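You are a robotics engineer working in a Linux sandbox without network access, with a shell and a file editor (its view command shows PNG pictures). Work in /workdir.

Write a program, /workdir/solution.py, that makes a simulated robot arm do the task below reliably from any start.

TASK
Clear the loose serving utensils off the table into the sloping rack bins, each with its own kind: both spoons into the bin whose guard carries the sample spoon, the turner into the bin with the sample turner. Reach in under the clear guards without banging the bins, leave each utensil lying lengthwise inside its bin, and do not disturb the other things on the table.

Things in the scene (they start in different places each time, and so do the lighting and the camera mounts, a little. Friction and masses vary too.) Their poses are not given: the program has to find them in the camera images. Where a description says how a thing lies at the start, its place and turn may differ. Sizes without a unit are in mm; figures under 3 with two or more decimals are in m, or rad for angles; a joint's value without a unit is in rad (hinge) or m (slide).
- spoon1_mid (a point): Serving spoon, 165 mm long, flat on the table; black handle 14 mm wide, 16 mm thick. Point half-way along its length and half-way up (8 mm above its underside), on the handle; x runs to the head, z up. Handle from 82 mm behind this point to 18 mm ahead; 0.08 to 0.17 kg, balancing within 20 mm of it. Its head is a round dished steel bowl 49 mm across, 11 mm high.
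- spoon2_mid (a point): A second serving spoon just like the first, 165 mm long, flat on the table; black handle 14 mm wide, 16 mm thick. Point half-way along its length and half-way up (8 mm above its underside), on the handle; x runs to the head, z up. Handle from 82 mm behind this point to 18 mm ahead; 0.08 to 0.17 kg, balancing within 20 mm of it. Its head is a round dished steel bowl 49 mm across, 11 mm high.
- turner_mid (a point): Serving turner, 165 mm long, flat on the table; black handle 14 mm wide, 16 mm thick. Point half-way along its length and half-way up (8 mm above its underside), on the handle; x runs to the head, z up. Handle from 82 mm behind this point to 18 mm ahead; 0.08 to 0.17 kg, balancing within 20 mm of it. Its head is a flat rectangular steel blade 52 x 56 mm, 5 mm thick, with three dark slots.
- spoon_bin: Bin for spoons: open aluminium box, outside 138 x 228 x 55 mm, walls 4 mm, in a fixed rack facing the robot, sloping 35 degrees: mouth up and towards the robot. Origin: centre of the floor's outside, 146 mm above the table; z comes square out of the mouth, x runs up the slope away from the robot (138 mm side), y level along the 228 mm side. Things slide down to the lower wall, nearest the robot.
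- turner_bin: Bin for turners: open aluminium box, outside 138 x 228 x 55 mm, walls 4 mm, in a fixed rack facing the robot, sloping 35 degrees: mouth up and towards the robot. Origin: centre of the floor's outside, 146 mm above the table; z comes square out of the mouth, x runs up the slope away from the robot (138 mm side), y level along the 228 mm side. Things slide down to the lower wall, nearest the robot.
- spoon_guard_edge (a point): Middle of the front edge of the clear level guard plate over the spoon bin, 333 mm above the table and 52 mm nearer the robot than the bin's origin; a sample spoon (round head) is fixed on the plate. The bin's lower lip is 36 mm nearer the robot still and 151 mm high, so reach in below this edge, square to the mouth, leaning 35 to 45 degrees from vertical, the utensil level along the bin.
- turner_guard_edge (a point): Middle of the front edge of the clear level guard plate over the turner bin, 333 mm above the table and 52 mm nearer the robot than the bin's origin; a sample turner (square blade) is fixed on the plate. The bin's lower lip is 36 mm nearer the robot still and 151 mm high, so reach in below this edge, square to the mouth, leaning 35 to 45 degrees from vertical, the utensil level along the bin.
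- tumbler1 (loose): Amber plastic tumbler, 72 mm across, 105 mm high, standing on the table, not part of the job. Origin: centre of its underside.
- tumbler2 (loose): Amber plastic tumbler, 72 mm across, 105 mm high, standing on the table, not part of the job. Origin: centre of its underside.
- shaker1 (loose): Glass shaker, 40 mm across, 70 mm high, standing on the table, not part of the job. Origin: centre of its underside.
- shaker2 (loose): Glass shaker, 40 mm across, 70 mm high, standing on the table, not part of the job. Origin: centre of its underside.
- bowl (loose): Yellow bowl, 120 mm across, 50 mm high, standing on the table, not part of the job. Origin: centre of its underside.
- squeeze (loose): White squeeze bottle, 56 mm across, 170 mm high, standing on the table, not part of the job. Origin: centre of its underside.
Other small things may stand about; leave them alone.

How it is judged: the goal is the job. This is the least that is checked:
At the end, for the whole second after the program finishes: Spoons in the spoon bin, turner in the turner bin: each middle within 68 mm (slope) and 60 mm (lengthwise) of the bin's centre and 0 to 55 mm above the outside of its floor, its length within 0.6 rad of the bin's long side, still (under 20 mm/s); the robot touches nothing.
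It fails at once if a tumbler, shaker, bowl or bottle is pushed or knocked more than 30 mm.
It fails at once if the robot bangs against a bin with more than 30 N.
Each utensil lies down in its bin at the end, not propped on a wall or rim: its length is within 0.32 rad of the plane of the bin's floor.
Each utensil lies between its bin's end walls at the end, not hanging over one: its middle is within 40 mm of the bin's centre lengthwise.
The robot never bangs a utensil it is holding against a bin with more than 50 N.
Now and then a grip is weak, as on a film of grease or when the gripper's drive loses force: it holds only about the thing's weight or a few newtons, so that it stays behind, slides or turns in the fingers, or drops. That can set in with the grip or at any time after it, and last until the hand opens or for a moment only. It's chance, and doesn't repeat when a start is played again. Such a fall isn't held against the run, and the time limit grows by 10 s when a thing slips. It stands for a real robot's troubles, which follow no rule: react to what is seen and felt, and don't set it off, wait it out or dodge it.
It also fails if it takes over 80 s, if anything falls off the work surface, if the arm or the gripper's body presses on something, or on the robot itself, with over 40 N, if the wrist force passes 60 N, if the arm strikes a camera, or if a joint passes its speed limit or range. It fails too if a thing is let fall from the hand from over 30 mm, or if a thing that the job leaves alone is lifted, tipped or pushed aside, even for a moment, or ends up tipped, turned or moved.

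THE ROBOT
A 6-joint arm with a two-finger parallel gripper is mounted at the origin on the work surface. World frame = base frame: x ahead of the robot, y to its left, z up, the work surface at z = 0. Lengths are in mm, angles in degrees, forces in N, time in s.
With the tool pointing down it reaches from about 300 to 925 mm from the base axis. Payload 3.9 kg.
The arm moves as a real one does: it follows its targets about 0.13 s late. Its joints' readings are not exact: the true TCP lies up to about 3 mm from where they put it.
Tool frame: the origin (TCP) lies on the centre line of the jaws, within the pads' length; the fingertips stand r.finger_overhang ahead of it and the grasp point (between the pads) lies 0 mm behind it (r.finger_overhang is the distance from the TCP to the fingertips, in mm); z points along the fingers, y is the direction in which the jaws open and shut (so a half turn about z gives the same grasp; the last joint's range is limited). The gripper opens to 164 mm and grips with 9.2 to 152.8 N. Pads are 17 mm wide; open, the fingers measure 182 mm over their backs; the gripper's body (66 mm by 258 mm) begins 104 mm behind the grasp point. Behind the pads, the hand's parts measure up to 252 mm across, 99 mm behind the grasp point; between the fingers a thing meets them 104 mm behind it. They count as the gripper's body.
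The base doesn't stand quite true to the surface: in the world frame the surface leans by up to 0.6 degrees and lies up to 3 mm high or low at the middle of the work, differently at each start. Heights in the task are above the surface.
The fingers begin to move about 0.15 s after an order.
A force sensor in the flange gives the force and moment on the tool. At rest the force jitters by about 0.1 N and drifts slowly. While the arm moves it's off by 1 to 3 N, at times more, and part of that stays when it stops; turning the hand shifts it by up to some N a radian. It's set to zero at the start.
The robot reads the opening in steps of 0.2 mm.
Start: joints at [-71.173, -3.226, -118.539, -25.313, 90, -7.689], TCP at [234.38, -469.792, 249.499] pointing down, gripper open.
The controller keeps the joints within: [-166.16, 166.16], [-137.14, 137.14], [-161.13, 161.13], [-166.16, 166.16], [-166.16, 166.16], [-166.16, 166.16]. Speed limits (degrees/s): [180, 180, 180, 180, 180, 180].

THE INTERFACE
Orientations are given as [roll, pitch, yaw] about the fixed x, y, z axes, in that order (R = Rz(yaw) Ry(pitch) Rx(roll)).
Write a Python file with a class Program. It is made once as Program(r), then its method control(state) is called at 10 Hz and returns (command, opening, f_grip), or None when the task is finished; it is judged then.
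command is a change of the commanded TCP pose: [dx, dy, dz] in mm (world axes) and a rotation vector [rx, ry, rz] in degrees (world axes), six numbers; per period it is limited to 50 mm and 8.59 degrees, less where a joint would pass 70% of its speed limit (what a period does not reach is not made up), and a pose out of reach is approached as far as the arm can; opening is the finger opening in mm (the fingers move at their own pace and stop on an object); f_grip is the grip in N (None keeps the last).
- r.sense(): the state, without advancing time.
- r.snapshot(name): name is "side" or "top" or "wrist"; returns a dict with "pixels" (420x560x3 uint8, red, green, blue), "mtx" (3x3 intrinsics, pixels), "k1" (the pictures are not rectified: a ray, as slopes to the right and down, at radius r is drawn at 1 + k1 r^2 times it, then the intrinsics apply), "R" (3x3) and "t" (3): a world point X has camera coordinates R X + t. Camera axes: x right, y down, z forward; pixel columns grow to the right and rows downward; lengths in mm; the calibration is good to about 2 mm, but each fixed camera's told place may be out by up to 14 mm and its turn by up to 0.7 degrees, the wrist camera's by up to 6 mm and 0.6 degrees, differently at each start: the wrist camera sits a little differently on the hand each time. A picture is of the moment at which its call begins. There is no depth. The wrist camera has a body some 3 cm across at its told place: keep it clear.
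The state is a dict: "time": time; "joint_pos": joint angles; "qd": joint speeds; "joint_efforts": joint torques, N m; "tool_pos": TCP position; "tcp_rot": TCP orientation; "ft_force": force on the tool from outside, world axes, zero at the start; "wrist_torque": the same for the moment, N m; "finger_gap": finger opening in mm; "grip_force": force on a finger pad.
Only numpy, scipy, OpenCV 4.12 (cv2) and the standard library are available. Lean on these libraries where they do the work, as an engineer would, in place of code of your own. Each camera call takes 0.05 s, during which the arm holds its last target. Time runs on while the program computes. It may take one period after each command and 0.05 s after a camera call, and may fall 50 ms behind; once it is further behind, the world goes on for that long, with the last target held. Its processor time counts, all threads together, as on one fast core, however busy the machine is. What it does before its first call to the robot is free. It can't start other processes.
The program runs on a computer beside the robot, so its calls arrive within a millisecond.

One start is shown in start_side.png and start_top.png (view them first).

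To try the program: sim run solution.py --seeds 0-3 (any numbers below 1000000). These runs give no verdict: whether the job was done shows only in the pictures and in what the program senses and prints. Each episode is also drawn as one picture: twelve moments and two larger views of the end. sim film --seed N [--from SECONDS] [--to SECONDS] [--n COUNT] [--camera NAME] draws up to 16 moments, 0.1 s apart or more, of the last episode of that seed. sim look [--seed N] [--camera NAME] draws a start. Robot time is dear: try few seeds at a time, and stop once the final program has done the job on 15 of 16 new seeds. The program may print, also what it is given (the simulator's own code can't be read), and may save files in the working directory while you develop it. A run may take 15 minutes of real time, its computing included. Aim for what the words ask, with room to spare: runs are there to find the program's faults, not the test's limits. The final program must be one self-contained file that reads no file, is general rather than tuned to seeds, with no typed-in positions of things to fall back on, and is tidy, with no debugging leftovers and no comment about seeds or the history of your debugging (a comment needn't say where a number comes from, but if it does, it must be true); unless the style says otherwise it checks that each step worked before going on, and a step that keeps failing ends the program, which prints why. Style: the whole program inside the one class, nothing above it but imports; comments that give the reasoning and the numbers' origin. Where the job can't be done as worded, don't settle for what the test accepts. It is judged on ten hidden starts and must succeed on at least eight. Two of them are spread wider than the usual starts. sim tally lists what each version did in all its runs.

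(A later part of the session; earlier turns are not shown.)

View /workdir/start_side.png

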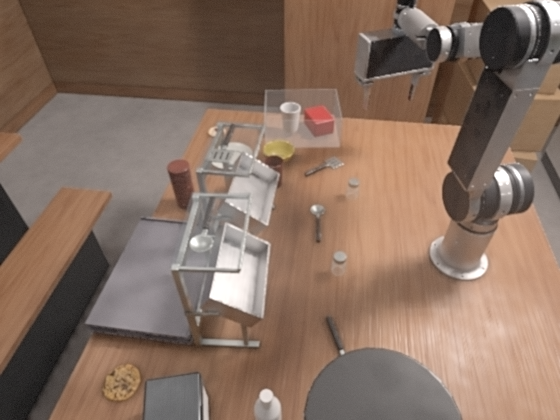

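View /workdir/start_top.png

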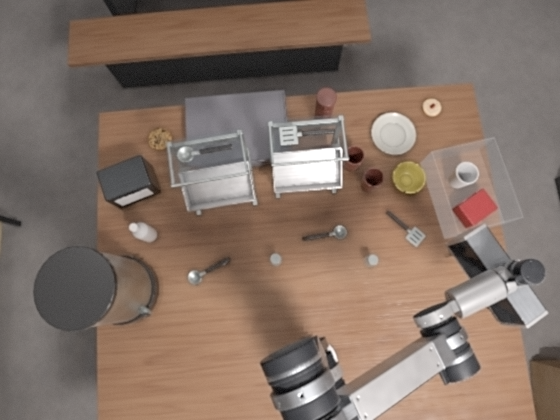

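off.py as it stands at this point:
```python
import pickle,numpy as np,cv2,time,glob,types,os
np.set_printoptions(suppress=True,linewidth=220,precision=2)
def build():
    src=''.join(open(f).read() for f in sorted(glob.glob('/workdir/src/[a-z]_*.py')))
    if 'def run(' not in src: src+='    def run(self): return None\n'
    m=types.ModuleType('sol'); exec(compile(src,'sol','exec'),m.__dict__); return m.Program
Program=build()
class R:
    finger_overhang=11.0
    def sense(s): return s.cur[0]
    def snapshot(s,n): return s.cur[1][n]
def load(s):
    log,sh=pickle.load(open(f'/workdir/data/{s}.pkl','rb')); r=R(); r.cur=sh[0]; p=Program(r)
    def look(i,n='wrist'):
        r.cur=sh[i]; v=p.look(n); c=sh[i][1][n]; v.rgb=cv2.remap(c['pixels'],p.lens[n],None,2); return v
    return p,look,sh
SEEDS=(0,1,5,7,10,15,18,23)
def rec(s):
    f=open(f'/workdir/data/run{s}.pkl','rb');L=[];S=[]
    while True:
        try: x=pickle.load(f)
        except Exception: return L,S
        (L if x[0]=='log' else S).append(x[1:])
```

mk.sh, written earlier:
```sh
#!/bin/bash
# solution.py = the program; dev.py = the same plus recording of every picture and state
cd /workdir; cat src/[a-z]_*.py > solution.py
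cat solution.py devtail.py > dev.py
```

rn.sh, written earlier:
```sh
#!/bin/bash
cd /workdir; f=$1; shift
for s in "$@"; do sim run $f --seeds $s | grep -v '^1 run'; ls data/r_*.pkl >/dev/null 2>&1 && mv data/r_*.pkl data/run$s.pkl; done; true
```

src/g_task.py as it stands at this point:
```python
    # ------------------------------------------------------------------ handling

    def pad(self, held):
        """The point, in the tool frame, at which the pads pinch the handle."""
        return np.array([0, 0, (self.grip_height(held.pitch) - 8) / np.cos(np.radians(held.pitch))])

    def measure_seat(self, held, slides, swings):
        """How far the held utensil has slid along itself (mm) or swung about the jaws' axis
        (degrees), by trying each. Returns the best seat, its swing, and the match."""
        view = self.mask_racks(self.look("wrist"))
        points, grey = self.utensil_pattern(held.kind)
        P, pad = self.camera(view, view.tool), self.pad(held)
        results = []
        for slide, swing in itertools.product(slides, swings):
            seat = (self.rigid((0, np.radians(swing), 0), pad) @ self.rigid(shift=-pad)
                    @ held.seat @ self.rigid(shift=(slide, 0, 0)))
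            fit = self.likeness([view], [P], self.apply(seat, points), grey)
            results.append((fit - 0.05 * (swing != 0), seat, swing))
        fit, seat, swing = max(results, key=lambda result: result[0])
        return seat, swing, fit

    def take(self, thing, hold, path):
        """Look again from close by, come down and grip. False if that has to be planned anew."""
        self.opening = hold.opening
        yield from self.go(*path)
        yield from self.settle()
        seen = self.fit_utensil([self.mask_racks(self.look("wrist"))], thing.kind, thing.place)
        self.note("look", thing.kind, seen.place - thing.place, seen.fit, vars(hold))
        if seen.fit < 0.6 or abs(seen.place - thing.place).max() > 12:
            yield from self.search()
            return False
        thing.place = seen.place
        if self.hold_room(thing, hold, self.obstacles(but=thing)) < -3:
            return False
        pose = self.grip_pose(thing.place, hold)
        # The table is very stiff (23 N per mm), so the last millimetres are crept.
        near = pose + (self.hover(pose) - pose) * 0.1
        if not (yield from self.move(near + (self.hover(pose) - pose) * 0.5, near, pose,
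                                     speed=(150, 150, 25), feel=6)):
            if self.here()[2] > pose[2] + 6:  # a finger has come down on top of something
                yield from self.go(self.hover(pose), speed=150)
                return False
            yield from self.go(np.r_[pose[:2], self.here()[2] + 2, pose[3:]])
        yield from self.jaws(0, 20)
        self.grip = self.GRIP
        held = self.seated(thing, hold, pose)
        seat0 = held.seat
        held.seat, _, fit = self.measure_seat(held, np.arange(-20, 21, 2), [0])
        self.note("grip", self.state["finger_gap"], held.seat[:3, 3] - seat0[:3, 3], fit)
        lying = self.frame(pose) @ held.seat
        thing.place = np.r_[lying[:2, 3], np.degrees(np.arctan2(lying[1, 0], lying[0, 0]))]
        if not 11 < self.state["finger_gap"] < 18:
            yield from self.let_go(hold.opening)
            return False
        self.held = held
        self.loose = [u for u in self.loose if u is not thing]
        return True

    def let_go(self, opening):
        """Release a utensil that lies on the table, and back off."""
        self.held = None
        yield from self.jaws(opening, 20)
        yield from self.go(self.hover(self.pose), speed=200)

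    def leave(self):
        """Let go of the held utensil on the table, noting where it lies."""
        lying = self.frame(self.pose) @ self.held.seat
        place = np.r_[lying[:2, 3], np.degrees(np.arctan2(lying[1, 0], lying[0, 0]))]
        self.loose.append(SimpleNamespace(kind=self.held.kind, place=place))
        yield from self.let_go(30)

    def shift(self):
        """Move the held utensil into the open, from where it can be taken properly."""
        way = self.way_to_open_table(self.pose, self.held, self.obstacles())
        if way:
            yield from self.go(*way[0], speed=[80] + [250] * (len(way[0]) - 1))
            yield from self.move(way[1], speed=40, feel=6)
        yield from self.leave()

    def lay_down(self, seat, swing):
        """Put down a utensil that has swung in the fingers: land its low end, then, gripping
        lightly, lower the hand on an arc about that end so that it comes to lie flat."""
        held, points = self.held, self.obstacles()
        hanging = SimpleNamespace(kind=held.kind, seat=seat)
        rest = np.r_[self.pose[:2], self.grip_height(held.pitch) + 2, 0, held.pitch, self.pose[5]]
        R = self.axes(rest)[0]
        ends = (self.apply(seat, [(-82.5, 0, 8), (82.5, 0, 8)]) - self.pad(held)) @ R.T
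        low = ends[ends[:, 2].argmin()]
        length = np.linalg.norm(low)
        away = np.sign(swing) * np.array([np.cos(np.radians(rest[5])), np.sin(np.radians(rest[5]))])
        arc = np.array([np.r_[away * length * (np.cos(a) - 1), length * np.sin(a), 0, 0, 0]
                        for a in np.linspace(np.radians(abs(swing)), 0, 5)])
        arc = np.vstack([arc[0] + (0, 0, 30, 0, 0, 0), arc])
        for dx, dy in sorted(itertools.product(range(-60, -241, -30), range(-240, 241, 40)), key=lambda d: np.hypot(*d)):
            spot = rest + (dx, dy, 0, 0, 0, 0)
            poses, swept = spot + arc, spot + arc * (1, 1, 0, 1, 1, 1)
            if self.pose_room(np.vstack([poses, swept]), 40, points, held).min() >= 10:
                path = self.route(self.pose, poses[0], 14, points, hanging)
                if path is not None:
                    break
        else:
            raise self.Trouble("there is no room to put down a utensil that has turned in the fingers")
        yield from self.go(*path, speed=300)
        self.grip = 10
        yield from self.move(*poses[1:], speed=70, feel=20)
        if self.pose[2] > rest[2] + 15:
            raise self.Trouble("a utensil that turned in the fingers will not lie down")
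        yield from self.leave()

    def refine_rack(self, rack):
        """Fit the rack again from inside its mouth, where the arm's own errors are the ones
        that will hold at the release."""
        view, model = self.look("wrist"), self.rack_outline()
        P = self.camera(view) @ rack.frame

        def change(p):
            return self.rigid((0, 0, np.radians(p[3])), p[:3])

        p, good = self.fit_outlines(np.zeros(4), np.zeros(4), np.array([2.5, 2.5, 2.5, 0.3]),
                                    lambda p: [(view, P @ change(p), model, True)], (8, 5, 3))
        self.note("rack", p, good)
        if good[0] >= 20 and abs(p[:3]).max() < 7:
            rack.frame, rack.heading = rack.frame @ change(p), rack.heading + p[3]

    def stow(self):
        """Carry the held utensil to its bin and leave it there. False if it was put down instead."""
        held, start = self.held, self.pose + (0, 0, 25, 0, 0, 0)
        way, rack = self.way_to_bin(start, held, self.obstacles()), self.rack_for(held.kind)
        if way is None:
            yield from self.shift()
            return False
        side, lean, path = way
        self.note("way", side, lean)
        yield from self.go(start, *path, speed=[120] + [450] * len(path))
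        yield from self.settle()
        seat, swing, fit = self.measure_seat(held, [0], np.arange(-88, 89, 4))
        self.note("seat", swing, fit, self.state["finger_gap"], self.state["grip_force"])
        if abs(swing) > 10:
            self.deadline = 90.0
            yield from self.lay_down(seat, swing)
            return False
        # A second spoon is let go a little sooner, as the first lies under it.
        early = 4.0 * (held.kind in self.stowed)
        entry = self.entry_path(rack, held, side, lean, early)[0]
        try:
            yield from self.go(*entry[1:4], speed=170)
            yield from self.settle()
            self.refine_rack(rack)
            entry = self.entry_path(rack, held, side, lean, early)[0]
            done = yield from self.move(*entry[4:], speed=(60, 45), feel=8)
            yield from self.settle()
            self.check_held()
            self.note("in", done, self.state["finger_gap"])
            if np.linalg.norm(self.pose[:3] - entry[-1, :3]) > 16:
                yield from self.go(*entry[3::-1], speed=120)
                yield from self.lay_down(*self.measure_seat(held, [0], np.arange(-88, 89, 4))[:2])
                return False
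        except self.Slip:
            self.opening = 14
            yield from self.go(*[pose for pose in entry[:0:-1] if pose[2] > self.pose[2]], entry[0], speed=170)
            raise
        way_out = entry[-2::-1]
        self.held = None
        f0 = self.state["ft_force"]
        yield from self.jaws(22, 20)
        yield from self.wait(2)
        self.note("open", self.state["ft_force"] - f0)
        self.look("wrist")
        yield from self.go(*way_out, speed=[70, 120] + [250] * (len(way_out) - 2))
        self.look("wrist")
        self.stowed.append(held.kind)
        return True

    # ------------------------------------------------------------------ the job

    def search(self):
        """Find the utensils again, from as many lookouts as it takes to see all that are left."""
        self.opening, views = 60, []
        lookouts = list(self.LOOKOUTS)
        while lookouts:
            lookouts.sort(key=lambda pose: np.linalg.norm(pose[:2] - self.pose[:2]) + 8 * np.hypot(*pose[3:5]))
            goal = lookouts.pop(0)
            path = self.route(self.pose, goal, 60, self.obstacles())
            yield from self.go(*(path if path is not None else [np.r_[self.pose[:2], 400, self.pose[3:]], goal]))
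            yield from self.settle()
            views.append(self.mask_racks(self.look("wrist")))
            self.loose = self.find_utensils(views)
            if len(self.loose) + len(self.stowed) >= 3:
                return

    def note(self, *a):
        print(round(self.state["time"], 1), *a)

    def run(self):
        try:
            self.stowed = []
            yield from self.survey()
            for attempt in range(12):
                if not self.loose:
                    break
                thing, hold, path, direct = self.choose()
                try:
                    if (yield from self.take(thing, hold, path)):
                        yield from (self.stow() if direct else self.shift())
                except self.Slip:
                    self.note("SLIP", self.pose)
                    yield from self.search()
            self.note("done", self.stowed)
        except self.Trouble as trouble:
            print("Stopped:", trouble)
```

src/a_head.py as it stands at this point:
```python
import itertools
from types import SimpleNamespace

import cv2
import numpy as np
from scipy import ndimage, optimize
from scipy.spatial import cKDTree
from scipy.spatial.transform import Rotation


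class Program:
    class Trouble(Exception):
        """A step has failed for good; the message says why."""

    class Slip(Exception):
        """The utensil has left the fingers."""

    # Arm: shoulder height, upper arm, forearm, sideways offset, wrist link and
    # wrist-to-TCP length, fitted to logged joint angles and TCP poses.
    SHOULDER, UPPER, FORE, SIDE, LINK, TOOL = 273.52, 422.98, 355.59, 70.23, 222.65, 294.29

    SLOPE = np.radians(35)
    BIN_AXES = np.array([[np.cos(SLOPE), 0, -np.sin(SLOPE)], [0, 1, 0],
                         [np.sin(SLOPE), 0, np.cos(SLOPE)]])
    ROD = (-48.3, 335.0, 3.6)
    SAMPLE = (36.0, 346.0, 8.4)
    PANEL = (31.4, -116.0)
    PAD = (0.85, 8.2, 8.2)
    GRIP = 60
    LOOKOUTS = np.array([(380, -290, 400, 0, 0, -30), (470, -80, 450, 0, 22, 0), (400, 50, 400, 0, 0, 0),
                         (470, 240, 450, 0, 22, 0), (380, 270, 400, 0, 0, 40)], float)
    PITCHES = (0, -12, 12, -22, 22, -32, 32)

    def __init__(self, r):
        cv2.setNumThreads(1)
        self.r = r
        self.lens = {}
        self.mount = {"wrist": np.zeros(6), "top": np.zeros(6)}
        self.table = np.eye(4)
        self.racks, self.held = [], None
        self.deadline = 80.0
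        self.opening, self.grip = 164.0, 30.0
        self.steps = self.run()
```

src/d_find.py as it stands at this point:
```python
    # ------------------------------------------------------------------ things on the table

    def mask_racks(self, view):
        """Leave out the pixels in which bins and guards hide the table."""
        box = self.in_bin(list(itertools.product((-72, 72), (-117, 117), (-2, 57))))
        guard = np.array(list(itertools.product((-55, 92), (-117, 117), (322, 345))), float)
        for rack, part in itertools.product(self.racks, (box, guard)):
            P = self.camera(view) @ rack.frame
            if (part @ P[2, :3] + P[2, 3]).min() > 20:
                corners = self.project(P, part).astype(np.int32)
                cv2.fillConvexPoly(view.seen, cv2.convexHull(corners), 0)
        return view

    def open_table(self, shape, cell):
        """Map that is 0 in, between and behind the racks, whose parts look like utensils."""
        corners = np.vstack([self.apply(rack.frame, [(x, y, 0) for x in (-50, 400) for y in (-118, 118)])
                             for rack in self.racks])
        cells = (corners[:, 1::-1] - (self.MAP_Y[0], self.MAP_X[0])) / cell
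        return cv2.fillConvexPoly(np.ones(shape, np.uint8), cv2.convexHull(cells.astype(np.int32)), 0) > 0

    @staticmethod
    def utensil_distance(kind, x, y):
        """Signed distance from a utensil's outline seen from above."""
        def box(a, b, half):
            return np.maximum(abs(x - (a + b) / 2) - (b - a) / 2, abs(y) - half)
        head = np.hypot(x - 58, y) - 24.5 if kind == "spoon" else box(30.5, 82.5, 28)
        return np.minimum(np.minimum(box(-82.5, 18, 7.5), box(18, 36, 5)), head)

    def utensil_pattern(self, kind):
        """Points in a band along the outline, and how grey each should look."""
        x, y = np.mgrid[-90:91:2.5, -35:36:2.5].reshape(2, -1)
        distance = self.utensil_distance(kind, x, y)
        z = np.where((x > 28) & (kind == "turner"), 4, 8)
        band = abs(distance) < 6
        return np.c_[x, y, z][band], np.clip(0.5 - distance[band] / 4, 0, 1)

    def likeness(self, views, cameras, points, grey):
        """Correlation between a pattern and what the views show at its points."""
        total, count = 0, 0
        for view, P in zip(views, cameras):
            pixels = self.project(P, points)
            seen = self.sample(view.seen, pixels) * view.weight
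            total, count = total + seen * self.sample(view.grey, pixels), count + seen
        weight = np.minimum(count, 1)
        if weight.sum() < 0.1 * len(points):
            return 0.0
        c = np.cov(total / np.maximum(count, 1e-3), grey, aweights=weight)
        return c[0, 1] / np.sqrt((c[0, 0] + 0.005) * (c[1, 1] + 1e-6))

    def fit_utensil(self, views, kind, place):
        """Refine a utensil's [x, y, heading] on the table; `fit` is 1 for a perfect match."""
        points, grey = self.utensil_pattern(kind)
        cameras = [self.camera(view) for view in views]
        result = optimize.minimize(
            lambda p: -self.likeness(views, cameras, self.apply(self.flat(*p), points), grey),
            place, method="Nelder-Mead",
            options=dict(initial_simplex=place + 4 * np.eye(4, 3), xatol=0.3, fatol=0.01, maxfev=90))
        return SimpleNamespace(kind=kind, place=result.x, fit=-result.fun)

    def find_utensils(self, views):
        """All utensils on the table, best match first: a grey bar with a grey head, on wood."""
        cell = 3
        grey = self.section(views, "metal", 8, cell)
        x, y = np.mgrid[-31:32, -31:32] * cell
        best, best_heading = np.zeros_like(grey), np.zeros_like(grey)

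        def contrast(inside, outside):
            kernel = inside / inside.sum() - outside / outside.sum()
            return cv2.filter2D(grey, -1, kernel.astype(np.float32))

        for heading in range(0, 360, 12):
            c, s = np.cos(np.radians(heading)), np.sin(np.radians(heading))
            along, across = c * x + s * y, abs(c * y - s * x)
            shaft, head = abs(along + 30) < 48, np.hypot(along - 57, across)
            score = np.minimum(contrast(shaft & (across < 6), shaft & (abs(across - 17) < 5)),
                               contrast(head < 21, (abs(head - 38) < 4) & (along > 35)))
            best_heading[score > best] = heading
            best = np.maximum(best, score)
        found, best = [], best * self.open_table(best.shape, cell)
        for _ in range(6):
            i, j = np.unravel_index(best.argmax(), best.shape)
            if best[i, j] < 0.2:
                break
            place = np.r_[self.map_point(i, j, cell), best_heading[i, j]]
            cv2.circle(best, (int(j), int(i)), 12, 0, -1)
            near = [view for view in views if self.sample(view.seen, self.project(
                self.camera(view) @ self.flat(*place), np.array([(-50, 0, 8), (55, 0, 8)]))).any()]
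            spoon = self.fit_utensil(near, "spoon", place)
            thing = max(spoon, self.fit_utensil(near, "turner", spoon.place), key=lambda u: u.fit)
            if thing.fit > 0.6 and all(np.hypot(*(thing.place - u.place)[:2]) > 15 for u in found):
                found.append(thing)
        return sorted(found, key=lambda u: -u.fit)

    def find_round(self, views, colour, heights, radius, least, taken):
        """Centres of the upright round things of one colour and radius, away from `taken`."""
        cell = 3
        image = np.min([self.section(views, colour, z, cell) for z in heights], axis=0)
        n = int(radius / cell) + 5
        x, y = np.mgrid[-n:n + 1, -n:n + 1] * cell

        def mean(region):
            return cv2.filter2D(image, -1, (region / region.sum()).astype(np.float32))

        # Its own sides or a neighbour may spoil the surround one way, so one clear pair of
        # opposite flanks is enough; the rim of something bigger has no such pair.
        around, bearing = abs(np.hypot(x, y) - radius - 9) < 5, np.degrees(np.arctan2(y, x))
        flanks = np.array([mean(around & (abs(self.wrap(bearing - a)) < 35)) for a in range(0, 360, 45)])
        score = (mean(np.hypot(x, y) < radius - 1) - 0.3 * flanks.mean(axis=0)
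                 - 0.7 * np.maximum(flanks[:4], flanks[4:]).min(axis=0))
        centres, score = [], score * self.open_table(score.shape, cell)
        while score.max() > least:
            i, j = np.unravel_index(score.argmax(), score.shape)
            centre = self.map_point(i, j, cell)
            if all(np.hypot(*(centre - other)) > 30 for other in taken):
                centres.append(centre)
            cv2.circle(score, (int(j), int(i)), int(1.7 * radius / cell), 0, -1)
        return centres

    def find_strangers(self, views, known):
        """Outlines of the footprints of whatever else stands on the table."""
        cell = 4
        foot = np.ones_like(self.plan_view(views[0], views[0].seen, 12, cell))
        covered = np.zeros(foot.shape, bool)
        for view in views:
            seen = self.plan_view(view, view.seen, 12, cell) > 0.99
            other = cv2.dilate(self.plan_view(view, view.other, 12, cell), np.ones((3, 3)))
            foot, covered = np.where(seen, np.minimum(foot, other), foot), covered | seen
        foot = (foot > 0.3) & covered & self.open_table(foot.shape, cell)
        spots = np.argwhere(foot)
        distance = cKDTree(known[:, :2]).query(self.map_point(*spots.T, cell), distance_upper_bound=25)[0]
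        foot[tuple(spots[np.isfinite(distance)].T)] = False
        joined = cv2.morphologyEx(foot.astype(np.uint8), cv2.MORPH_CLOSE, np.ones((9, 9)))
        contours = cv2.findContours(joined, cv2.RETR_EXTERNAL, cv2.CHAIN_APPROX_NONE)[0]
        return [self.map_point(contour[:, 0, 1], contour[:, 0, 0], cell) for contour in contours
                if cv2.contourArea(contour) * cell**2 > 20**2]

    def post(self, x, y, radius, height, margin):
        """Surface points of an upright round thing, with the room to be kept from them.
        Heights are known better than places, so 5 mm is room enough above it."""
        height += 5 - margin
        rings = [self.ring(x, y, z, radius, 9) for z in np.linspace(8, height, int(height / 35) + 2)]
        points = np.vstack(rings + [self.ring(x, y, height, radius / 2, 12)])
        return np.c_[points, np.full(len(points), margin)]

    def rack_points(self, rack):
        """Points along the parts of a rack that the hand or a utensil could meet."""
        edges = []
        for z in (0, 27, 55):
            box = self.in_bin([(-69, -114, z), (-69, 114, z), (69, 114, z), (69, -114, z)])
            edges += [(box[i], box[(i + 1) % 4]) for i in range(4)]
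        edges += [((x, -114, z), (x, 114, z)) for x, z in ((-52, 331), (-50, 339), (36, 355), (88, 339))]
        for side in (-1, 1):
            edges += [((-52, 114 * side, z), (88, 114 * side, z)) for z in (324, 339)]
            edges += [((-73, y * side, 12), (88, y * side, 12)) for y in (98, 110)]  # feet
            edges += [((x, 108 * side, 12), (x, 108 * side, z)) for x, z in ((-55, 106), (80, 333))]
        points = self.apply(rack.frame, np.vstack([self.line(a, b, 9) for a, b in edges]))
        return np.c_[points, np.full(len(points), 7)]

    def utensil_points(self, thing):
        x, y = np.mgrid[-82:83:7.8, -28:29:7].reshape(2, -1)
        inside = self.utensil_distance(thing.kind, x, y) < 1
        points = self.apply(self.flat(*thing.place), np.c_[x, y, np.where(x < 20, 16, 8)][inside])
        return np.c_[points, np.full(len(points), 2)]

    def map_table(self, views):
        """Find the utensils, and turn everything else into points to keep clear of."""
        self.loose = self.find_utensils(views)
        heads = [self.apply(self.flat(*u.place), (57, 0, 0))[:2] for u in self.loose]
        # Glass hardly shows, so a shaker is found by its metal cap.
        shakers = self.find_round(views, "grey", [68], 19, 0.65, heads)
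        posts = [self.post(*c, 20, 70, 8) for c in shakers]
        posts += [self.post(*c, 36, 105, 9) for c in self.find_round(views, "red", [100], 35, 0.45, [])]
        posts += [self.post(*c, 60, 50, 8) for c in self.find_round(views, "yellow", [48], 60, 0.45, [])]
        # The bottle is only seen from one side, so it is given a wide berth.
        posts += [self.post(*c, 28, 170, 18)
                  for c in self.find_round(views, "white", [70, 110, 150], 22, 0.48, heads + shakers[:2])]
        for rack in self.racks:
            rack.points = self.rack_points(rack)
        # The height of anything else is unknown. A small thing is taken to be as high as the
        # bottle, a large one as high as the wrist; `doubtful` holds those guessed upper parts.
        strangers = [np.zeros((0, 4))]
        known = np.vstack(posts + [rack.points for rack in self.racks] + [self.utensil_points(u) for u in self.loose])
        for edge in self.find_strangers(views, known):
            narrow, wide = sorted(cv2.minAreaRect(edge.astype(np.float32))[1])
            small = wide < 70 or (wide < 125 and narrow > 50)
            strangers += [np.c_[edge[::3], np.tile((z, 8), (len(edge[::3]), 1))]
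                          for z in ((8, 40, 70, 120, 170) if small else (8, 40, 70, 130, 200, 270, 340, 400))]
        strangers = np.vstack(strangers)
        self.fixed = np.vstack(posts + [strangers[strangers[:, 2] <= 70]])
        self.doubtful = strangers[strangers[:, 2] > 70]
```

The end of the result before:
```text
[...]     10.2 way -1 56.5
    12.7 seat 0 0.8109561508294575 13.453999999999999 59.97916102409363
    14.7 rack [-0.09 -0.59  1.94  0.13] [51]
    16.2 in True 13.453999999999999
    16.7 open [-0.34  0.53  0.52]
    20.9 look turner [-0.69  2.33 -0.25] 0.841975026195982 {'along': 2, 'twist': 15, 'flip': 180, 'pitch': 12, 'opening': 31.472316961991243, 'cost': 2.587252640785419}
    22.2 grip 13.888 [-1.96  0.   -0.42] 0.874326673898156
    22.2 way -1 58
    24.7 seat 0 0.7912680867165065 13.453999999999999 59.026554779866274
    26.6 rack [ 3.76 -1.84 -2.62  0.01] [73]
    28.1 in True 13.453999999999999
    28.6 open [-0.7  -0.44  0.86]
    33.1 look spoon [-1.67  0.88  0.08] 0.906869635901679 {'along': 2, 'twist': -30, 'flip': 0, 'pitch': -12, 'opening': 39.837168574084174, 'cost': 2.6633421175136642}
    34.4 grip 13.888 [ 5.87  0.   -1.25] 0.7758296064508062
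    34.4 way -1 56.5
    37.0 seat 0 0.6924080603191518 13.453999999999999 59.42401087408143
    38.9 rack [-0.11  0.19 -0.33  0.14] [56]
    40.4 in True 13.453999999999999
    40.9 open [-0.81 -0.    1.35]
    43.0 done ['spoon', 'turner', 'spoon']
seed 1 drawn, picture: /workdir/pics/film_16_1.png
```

```bash
cd /workdir; cat > show.py <<'E'
from off import *
import sys
L,S=rec(sys.argv[1]);ims=[]
for st,d in S[8:]:
    for n,c in d.items():
        im=c['pixels'][:280].copy() if n=='wrist' else (cv2.resize(c['pixels'][80:220,130:410],(560,280)) if n=='top' else cv2.resize(c['pixels'][140:340,60:460],(560,280)))
        cv2.putText(im,'%.1f'%st['time'],(5,20),0,.7,(0,0,255),2);ims.append(im)
while len(ims)%6: ims.append(ims[0]*0)
cv2.imwrite('m.png',cv2.resize(np.vstack([np.hstack(ims[i:i+6]) for i in range(0,len(ims),6)]),None,fx=.59,fy=.59,interpolation=cv2.INTER_AREA)[...,::-1])
E
python3 show.py 1
```

View /workdir/m.png

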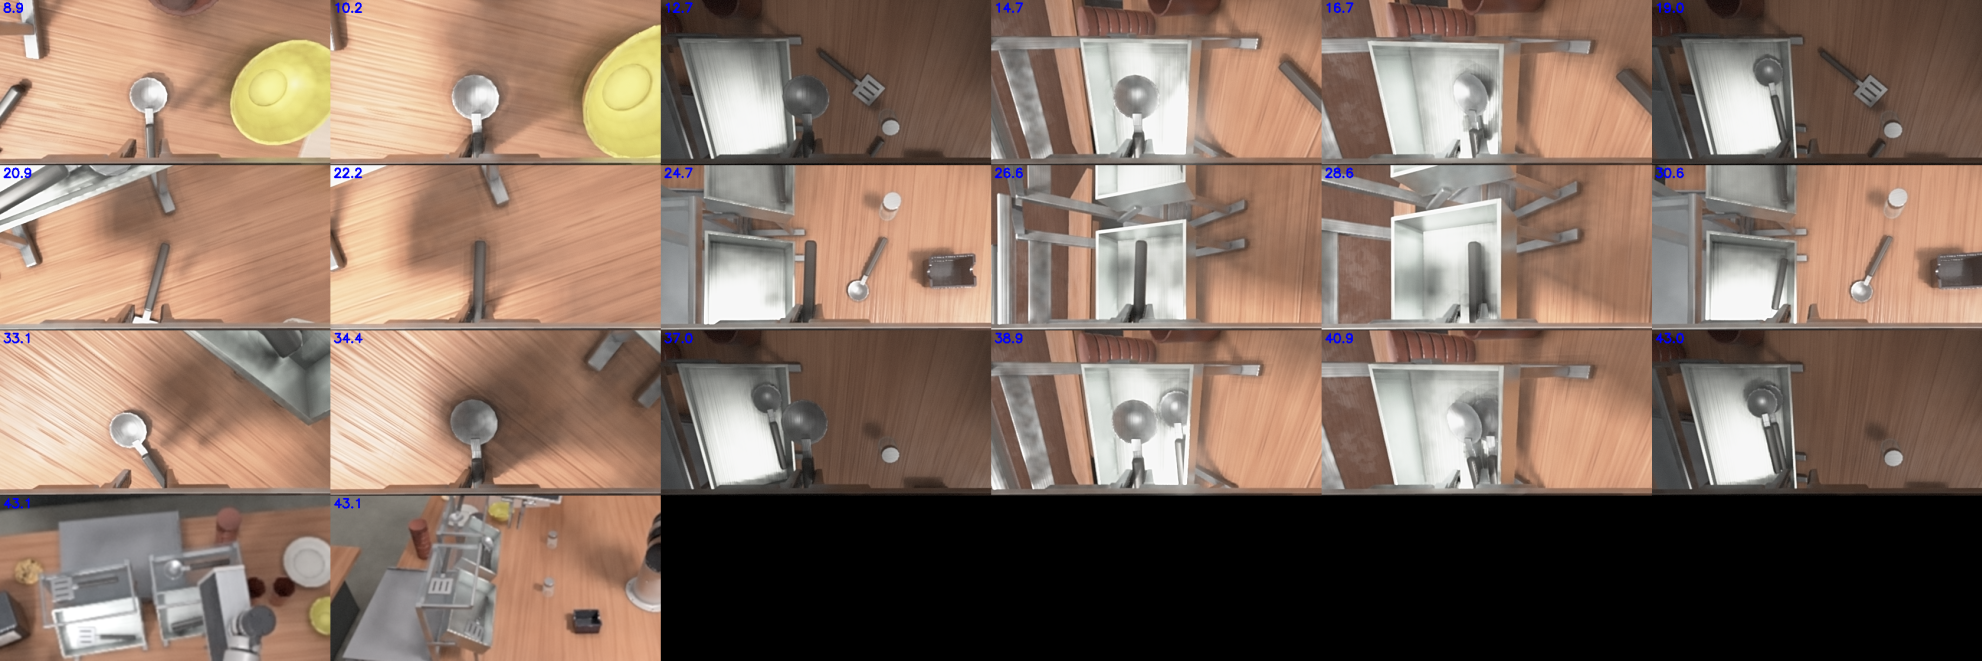

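```bash
cd /workdir; cat >> off.py <<'E'
from types import SimpleNamespace as N
def replay(s,t,name='wrist'):
    L,S=rec(s);k=min((i for i in range(len(S)) if name in S[i][1]),key=lambda i:abs(S[i][0]['time']-t));l=[x for x in L if x[0]['time']<S[k][0]['time']-.01][-1]
    r=R();r.cur=S[k];p=Program(r);p.table=l[6];p.mount=l[7];p.pose=l[1];p.state=S[k][0]
    p.racks=[N(frame=f,kind=kd,heading=np.degrees(np.arctan2(f[1,0],f[0,0])),pitches=None) for f,kd in l[8]]
    v=p.look(name);v.rgb=cv2.remap(S[k][1][name]['pixels'],p.lens[name],None,2);return p,v
E
cat > t15.py <<'E'
from off import *
ims=[]
for t,k in ((14.7,0),(26.6,1),(38.9,0)):
    p,v=replay(1,t);p.note=print;rack=p.racks[k];im=cv2.resize(v.rgb[:280,60:440],None,fx=2.5,fy=2.5,interpolation=2)
    for col in ((255,0,0),(0,160,0)):
        for q in p.project(p.camera(v)@rack.frame,p.rack_outline().points): cv2.circle(im,tuple(np.round((q+.5-(60,0))*2.5-.5).astype(int).tolist()),1,col,-1)
        p.refine_rack(rack)
    ims.append(im)
cv2.imwrite('m.png',np.vstack([np.hstack(ims[:2]),np.hstack([ims[2],ims[2]*0])])[...,::-1])
E
python3 t15.py
```

View /workdir/m.png

```text
rack [-0.09 -0.59  1.94  0.13] [np.int64(51)]
rack [-0.45  0.06  0.22  0.1 ] [np.int64(51)]
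rack [ 3.76 -1.84 -2.62  0.01] [np.int64(73)]
rack [ 0.36 -0.18 -0.06 -0.05] [np.int64(75)]
rack [-0.11  0.19 -0.33  0.14] [np.int64(56)]
rack [-0.02  0.06 -0.02  0.11] [np.int64(57)]
```

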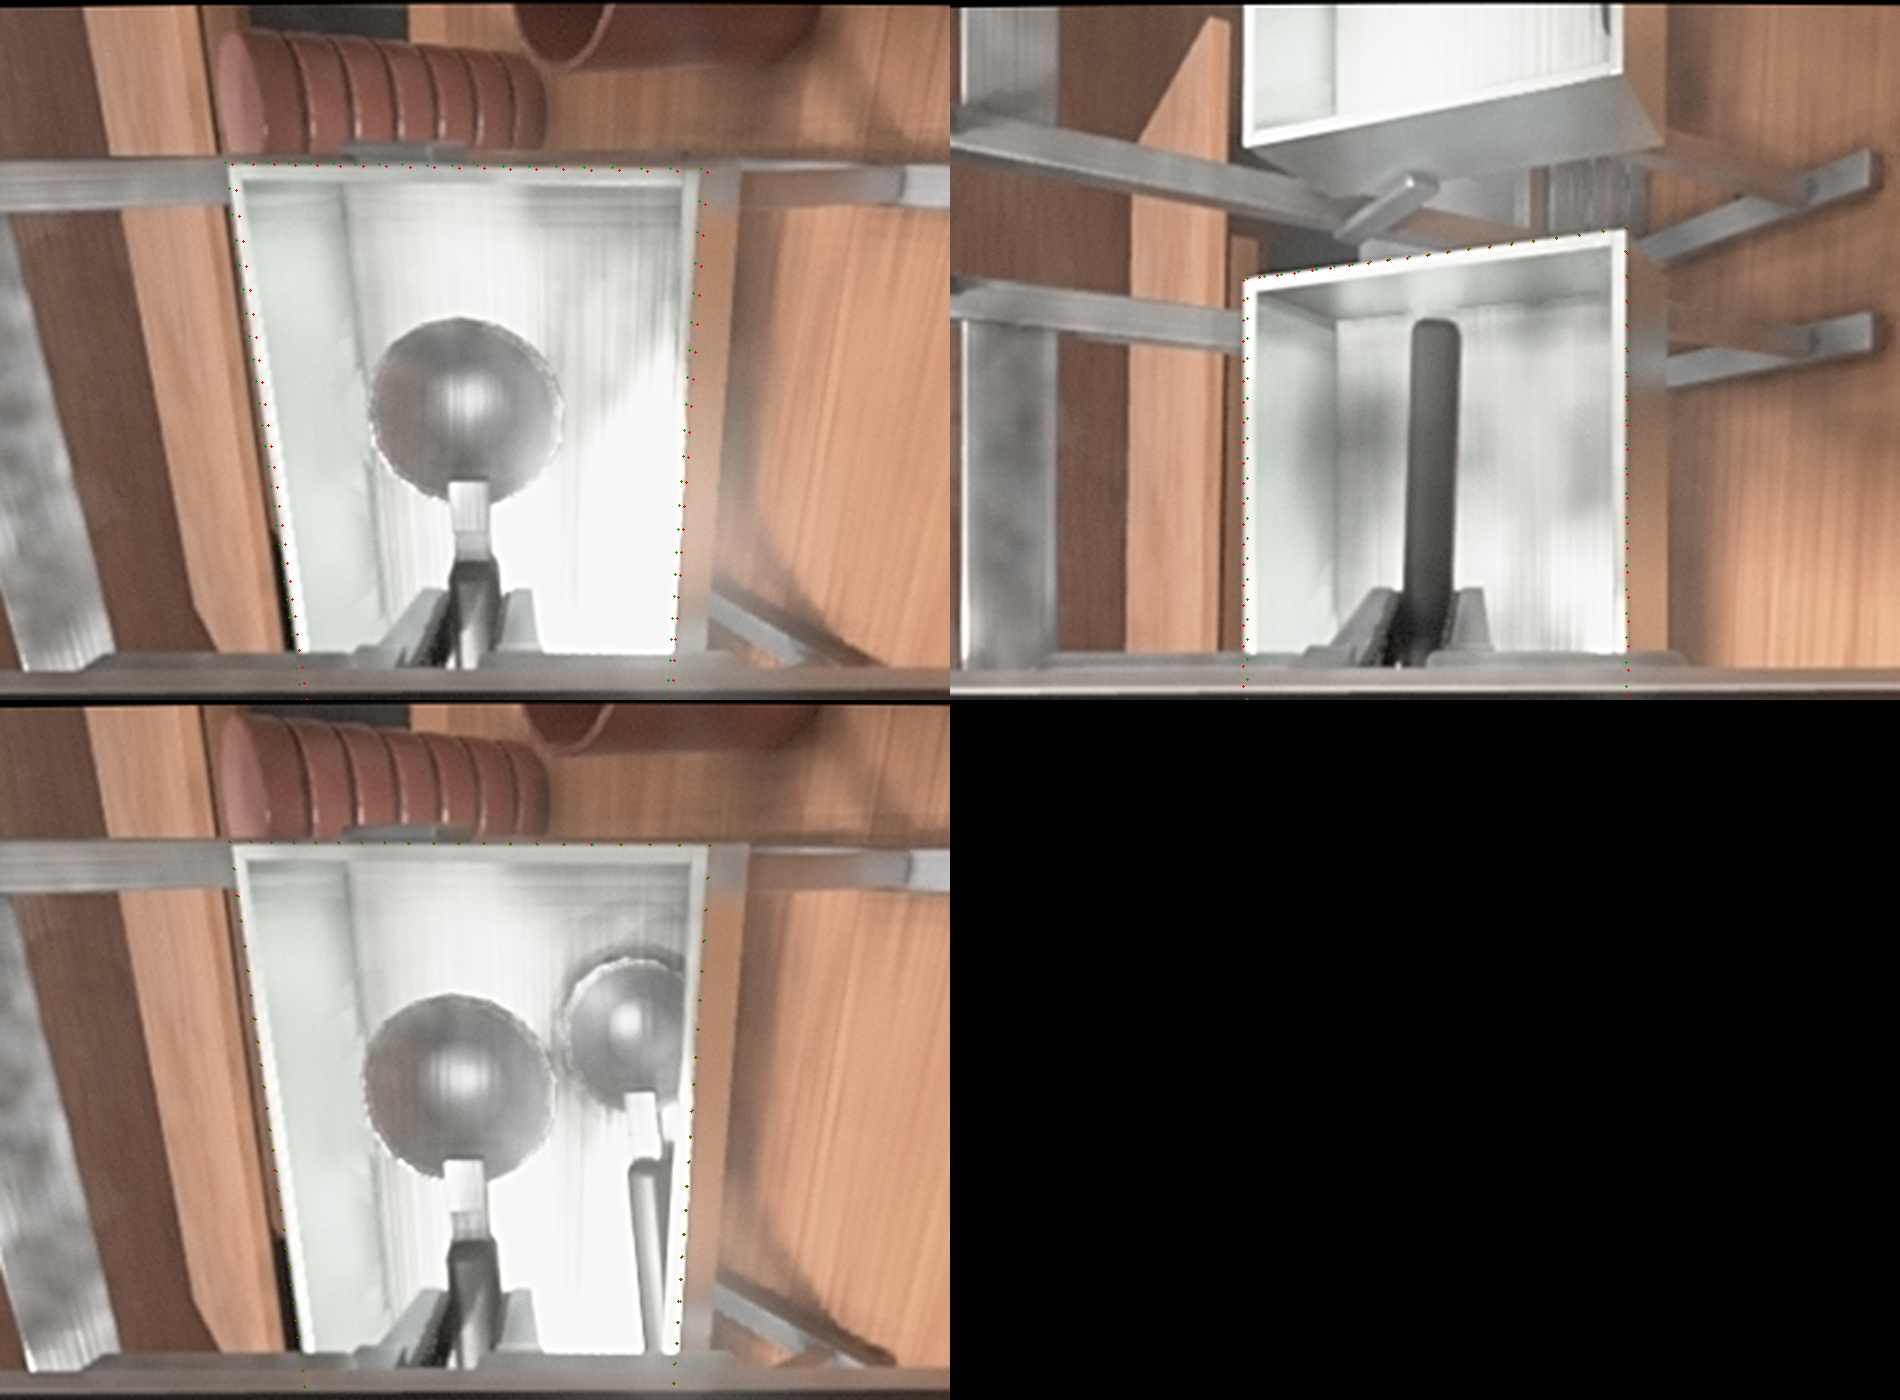

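```bash
cd /workdir/src; python3 - <<'E'
s=open('g_task.py').read()
a=s.index("    def refine_rack")
s=s[:a]+'''    def refine_rack(self, rack, lean):
        """Fit the rack again from inside its mouth, where the arm's own errors are those that
        will hold at the release. This view says little about depth, so that is hardly moved."""
        view, model = self.look("wrist"), self.rack_outline()
        P, leaning = self.camera(view) @ rack.frame, self.rigid((0, -np.radians(lean), 0))

        def change(p):
            return self.rigid((0, 0, np.radians(p[3])), self.apply(leaning, p[:3]))

        p, good = self.fit_outlines(np.zeros(4), np.zeros(4), np.array([2.5, 2.5, 0.6, 0.3]),
                                    lambda p: [(view, P @ change(p), model, True)], (7, 5, 3))
        self.note("rack", p, good)
        if good[0] >= 20 and abs(p[:3]).max() < 7:
            rack.frame, rack.heading = rack.frame @ change(p), rack.heading + p[3]

    def still_level(self):
        """Check by the wrist camera that the utensil has not swung; if it has, put it down."""
        yield from self.settle()
        seat, swing, fit = self.measure_seat(self.held, [0], np.arange(-88, 89, 4))
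        self.note("seat", swing, fit, self.state["finger_gap"], self.state["grip_force"])
        if abs(swing) <= 10:
            return True
        print(f"The {self.held.kind} has swung {swing} degrees in the fingers; putting it down.")
        yield from self.lay_down(seat, swing)
        return False

    def reach_in(self, rack, side, lean):
        """From in front of the bin to the release pose. False if something stops it on the way."""
        # A second spoon is let go 4 mm sooner, as the first lies just below it.
        early = 4.0 * (self.held.kind in self.stowed)
        if not (yield from self.move(*self.entry_path(rack, self.held, side, lean)[0][1:4], speed=150, feel=12)):
            return False
        yield from self.settle()
        self.refine_rack(rack, lean)
        entry = self.entry_path(rack, self.held, side, lean, early)[0]
        # A lighter grip lets the utensil give way should it touch the wall or the floor.
        self.grip = 30
        done = yield from self.move(*entry[4:], speed=(45, 35), feel=7)
        self.note("in", done, self.state["finger_gap"], self.state["grip_force"], self.pose[:3] - entry[-1, :3])
        yield from self.wait(2)
        self.check_held()
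        # Stopped within the last 18 mm, it is well below the lip and rests on something.
        return np.linalg.norm(self.pose[:3] - entry[-1, :3]) < 18

    def stow(self):
        """Carry the held utensil to its bin and leave it there, unless it has to be put down."""
        held, start = self.held, self.pose + (0, 0, 25, 0, 0, 0)
        way, rack = self.way_to_bin(start, held, self.obstacles()), self.rack_for(held.kind)
        if way is None:
            yield from self.shift()
            return
        side, lean, path = way
        self.note("way", side, lean)
        yield from self.go(start, *path, speed=[120] + [400] * len(path))
        if not (yield from self.still_level()):
            return
        try:
            released = yield from self.reach_in(rack, side, lean)
        except self.Slip:
            released = False
        if released:
            self.held = None
            f0 = self.state["ft_force"]
            yield from self.jaws(22, 20)  # 4 mm a side is all the lip allows
            yield from self.wait(4)  # while the handle rolls off the lower finger
            self.note("open", self.state["ft_force"] - f0)
            self.look("wrist")
        else:
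            self.grip = self.GRIP
        way_out = [pose for pose in self.entry_path(rack, held, side, lean)[0][-2::-1] if pose[2] > self.pose[2] + 2]
        way_out = way_out or [path[-1]]
        yield from self.go(*way_out, speed=([60, 100] + [220] * 3)[-len(way_out):])
        if released:
            self.stowed.append(held.kind)
        elif self.held is None:
            raise self.Slip
        elif (yield from self.still_level()):
            yield from self.lay_down(held.seat, 0)

    # ------------------------------------------------------------------ the job

    def visit(self, lookout):
        """Go to a lookout with the hand empty and take a picture."""
        self.opening = 14
        path = self.route(self.pose, lookout, 60, self.obstacles())
        yield from self.go(*(path if path is not None else [np.r_[self.pose[:2], 400, self.pose[3:]], lookout]))
        yield from self.settle()
        return self.look("wrist")

    def search(self):
        """Find the utensils afresh, from as many lookouts as it takes to see all that are left.
        One that is nowhere on the table may have dropped into its bin."""
        lookouts, views = list(self.LOOKOUTS), []
        while lookouts:
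            lookouts.sort(key=lambda pose: np.linalg.norm(pose[:2] - self.pose[:2]))
            lookout = lookouts.pop(0)
            view = yield from self.visit(lookout)
            if lookout[4] > 0:
                rack = min(self.racks, key=lambda rack: abs(rack.frame[1, 3] - lookout[1]))
                if self.stowed.count(rack.kind) < min(len(self.handles_in(rack, view)), self.KINDS.count(rack.kind)):
                    self.stowed.append(rack.kind)
            views.append(self.mask_racks(view))
            self.loose = self.find_utensils(views)
            if len(self.loose) + len(self.stowed) == len(self.KINDS):
                return

    def inspect(self):
        """Look into both bins and over the table in front of them. True if all is in place."""
        lookouts = sorted(self.LOOKOUTS[1::2], key=lambda pose: abs(pose[1] - self.pose[1]))
        counts = {}
        for lookout in lookouts:
            rack = min(self.racks, key=lambda rack: abs(rack.frame[1, 3] - lookout[1]))
            handles = self.handles_in(rack, (yield from self.visit(lookout)))
            self.note("inspect", rack.kind, handles)
            counts[rack.kind] = len(handles)
        return counts

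    def note(self, *a):
        print(round(self.state["time"], 1), *a)

    def run(self):
        try:
            yield from self.survey()
            for _ in range(12):
                if not self.loose:
                    break
                thing, hold, path, direct = self.choose()
                try:
                    if (yield from self.take(thing, hold, path)):
                        yield from (self.stow() if direct else self.shift())
                except self.Slip:
                    self.note("SLIP", self.pose)
                    yield from self.search()
            self.note("done", self.stowed, (yield from self.inspect()))
        except self.Trouble as trouble:
            print("Stopped:", trouble)
'''
open('g_task.py','w').write(s)

s=open('a_head.py').read()
s=s.replace("    GRIP = 60","    KINDS = (\"spoon\", \"spoon\", \"turner\")\n    GRIP = 60").replace("self.racks, self.held = [], None","self.racks, self.stowed, self.held = [], [], None")
open('a_head.py','w').write(s)

s=open('d_find.py').read()
a=s.index("            spoon = self.fit_utensil(near");b=s.index("    def find_round")
s=s[:a]+'''            spoon = self.fit_utensil(near, "spoon", place)
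            both = dict(spoon=spoon, turner=self.fit_utensil(near, "turner", spoon.place))
            if max(u.fit for u in both.values()) > 0.6 and all(
                    np.hypot(*(spoon.place - other["spoon"].place)[:2]) > 15 for other in found):
                found.append(both)
        # Share out the kinds that are still missing so that they match best.
        wanted = list(self.KINDS)
        for kind in self.stowed:
            wanted.remove(kind)
        if not found or not wanted:
            return []
        rows, columns = optimize.linear_sum_assignment(
            [[both[kind].fit for kind in wanted] for both in found], maximize=True)
        return [found[row][wanted[column]] for row, column in zip(rows, columns)]

    def handles_in(self, rack, view):
        """The black handles that lie lengthwise on a bin's floor, as (x, y, angle) in the bin."""
        cell, handles = 2, []
        x, y = np.mgrid[-76:77:cell, -110:111:cell].astype(float)
        floor = self.in_bin(np.dstack([x, y, 0 * x + 14]))
        light = self.sample(view.light, self.project(self.camera(view) @ rack.frame, floor))
        inside = (x > -67) & (x < 20)
        dark = np.clip((np.percentile(light[inside], 60) - light) / 0.5, 0, 1) * inside
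        u, v = np.mgrid[-30:31, -30:31] * cell
        angles = np.arange(-33, 34, 3)
        bars = [(abs(u * np.cos(a) - v * np.sin(a)) < 5) & (abs(u * np.sin(a) + v * np.cos(a)) < 46)
                for a in np.radians(angles)]
        for _ in range(3):
            score = np.array([cv2.filter2D(dark, -1, bar / bar.sum(), borderType=cv2.BORDER_CONSTANT) for bar in bars])
            k, i, j = np.unravel_index(score.argmax(), score.shape)
            if score[k, i, j] < 0.55:
                break
            handles.append((x[i, j], y[i, j], angles[k], score.max().round(2)))
            a = np.radians(angles[k])
            dark[(abs((x - x[i, j]) * np.cos(a) - (y - y[i, j]) * np.sin(a)) < 9) & (abs(y - y[i, j]) < 54)] = 0
        return handles

'''+s[b:]
s=s.replace("All utensils on the table, best match first:","The utensils on the table:")
open('d_find.py','w').write(s)
E
cd ..; ./mk.sh; ./rn.sh dev.py 0 10 23 | cut -c1-190
```

```text
seed 0: stopped at 33.68 s: the arm or the gripper's body pressed on something with over 40 N (gripper body/arm wrist3 on tote_c4) (33.68 s, 1.97 s of it while the program computed)
  peaks (forces smoothed over 0.04 s; joint_speed as a share of its limit): {'wrist_N': 42.25, 'joint_speed': 0.59}
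  printed:
    8.5 look spoon [ 2.03 -0.66  0.4 ] 0.9053299045013085 {'along': 2, 'twist': 15, 'flip': 0, 'pitch': -22, 'opening': 31.472316961991243, 'cost': 2.799693018321168}
    9.9 grip 14.322 [ 1.85 -0.   -0.75] 0.7036228425167624
    9.9 way 1 56.5
    11.5 seat 0 0.7920410211966844 13.453999999999999 57.42220189760701
    13.5 rack [ 0.73 -1.11 -0.07 -0.14] [60]
    15.3 in True 13.671 29.831888573004974 [0. 0. 0.]
    16.2 open [-0.51  0.26  0.59]
    20.3 look spoon [ 3.27 -0.89  1.09] 0.8951286002894966 {'along': -19.738329701443504, 'twist': 45, 'flip': 0, 'pitch': -22, 'opening': 50.94112549695427, 'cost': 4.6400341537972665}
    21.7 grip 13.888 [0. 0. 0.] 0.9032316861495777
    21.7 way 1 55
    23.8 seat 0 0.9314579772740864 13.453999999999999 59.70371243297677
    25.6 rack [ 0.06 -0.37 -0.08 -0.14] [70]
    27.5 in True 13.671 29.81261909008026 [0. 0. 0.]
    28.4 open [ 1.04 -0.03  3.07]
    33.1 look turner [-0.24 -1.06 -0.06] 0.9062389659442043 {'along': -40, 'twist': 0, 'flip': 0, 'pitch': 22, 'opening': 22.0, 'cost': 6.169082243803781}
seed 0 drawn, picture: /workdir/pics/film_17_0.png
seed 10: ran (63.73 s, 3.93 s of it while the program computed)
  peaks (forces smoothed over 0.04 s; joint_speed as a share of its limit): {'wrist_N': 7.95, 'joint_speed': 0.58}
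  printed:
    8.9 look turner [ 1.65 -0.04 -0.15] 0.9467296619306558 {'along': 2, 'twist': 0, 'flip': 0, 'pitch': 0, 'opening': 28.0, 'cost': 1.1111111111111112}
    10.1 grip 13.888 [0. 0. 0.] 0.9392099965114366
    10.1 way -1 58
    10.6 SLIP [ 418.26 -229.38   39.05    0.      0.    -76.16]
    16.9 look turner [1.21 0.61 1.5 ] 0.5988419511289852 {'along': 2, 'twist': 0, 'flip': 0, 'pitch': -22, 'opening': 28.0, 'cost': 2.1342547031925303}
    23.4 look spoon [-0.47  0.23 -0.32] 0.9483635154223817 {'along': 2, 'twist': -15, 'flip': 180, 'pitch': 22, 'opening': 31.472316961991243, 'cost': 2.1959448192132722}
    24.8 grip 14.322 [-18.54  -0.    -7.49] 0.4019131334633718
    24.8 way 1 58
    27.0 seat 72 0.704974788104771 13.236999999999998 59.42878151287573
    The spoon has swung 72 degrees in the fingers; putting it down.
    32.7 look spoon [ 0.49 17.99  0.4 ] 0.8956550123383881 {'along': 2, 'twist': 0, 'flip': 180, 'pitch': -22, 'opening': 28.0, 'cost': 1.4122839273882228}
    36.5 look turner [ 2.32 -1.74 -0.54] 0.9482961883726205 {'along': 2, 'twist': 0, 'flip': 0, 'pitch': 0, 'opening': 28.0, 'cost': 0.8708293256423076}
    37.8 grip 13.888 [0. 0. 0.] 0.9570149649214631
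    37.8 way -1 58
    40.3 seat 0 0.9163785734240484 13.453999999999999 59.9858558177948
    42.3 rack [ 0.96 -0.26  0.07 -0.05] [63]
    44.0 in True 13.671 30.010883510112762 [0. 0. 0.]
    44.9 open [ 2.6  -0.05 -3.16]
    48.8 look spoon [0.89 1.8  0.32] 0.9491163809661101 {'along': -34.46281292110203, 'twist': 60, 'flip': 180, 'pitch': 22, 'opening': 77.4448637286709, 'cost': 5.535898012650845}
    50.4 grip 13.888 [ 7.42 -0.    3.  ] 0.9329233883452877
    50.4 way -1 55
    52.4 seat 0 0.7766390146027984 13.236999999999998 59.145411614954355
    54.2 rack [ 0.32 -1.13 -0.06  0.01] [56]
    56.1 in True 13.671 29.34387737054704 [0. 0. 0.]
    57.0 open [-0.35  0.03  1.46]
    60.9 inspect spoon [(-52.0, -40.0, 3, 1.0), (-42.0, 72.0, -27, 0.77), (-62.0, 24.0, 0, 0.64)]
    62.3 inspect turner [(-50.0, 30.0, -15, 0.94)]
    62.3 done ['spoon', 'turner', 'spoon'] {'spoon': 3, 'turner': 1}
seed 10 drawn, picture: /workdir/pics/film_18_10.png
seed 23: ran (55.46 s, 1.46 s of it while the program computed)
  peaks (forces smoothed over 0.04 s; joint_speed as a share of its limit): {'wrist_N': 5.32, 'joint_speed': 0.59}
  printed:
    9.2 look turner [-2.27  0.8  -2.2 ] 0.903581805800014 {'along': 2, 'twist': 0, 'flip': 0, 'pitch': 0, 'opening': 28.0, 'cost': 0.7093000851502016}
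    10.5 grip 13.888 [0. 0. 0.] 0.9390721423853233
    10.5 way 1 58
    13.5 seat 0 0.9457487956792742 13.453999999999999 59.97040808200836
    15.4 rack [-0.14  1.15  0.16  0.04] [58]
    17.1 in True 13.671 29.97050106525421 [0. 0. 0.]
    18.0 open [-0.68 -0.03  1.13]
    21.5 look spoon [-2.08 -0.55  0.29] 0.8534501033099093 {'along': 2, 'twist': 0, 'flip': 180, 'pitch': -22, 'opening': 28.0, 'cost': 2.956305992108347}
    22.8 grip 13.671 [0. 0. 0.] 0.7977067607156729
    22.8 way 1 56.5
    24.6 seat 0 0.829423865233245 13.236999999999998 59.99222159385681
    26.6 rack [ 2.32  0.4  -0.42 -0.  ] [86]
    28.4 in True 13.671 29.991308748722076 [0. 0. 0.]
    29.3 open [-0.51  0.04  0.46]
    33.2 look spoon [ 1.    1.08 -0.21] 0.9141184996745362 {'along': 2, 'twist': -30, 'flip': 0, 'pitch': 32, 'opening': 39.837168574084174, 'cost': 5.333921478167731}
    34.5 grip 14.539 [-3.39  0.   -2.12] 0.42422069526465905
    34.5 way 1 58
    36.4 seat -80 0.6925299051383624 13.671 57.996419825722114
    The spoon has swung -80 degrees in the fingers; putting it down.
    41.2 look spoon [ 0.17 -2.59  3.98] 0.9114851978742117 {'along': 2, 'twist': 0, 'flip': 0, 'pitch': 22, 'opening': 28.0, 'cost': 1.652340629475021}
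    42.5 grip 13.888 [0. 0. 0.] 0.9404188753173618
    42.5 way 1 56.5
    44.1 seat 0 0.9479918963612504 13.671 29.749921560287476
    46.1 rack [-0.08  0.78 -0.15  0.01] [58]
    47.8 in True 13.671 29.74929392337799 [0. 0. 0.]
    48.7 open [0.02 0.14 1.12]
    52.7 inspect spoon [(-44.0, -10.0, 3, 0.94), (-58.0, 36.0, -6, 0.8), (-28.0, -30.0, 9, 0.67)]
    54.0 inspect turner [(-52.0, -32.0, 12, 0.93), (-38.0, -34.0, 12, 0.65)]
    54.0 done ['turner', 'spoon', 'spoon'] {'spoon': 3, 'turner': 2}
seed 23 drawn, picture: /workdir/pics/film_19_23.png
```

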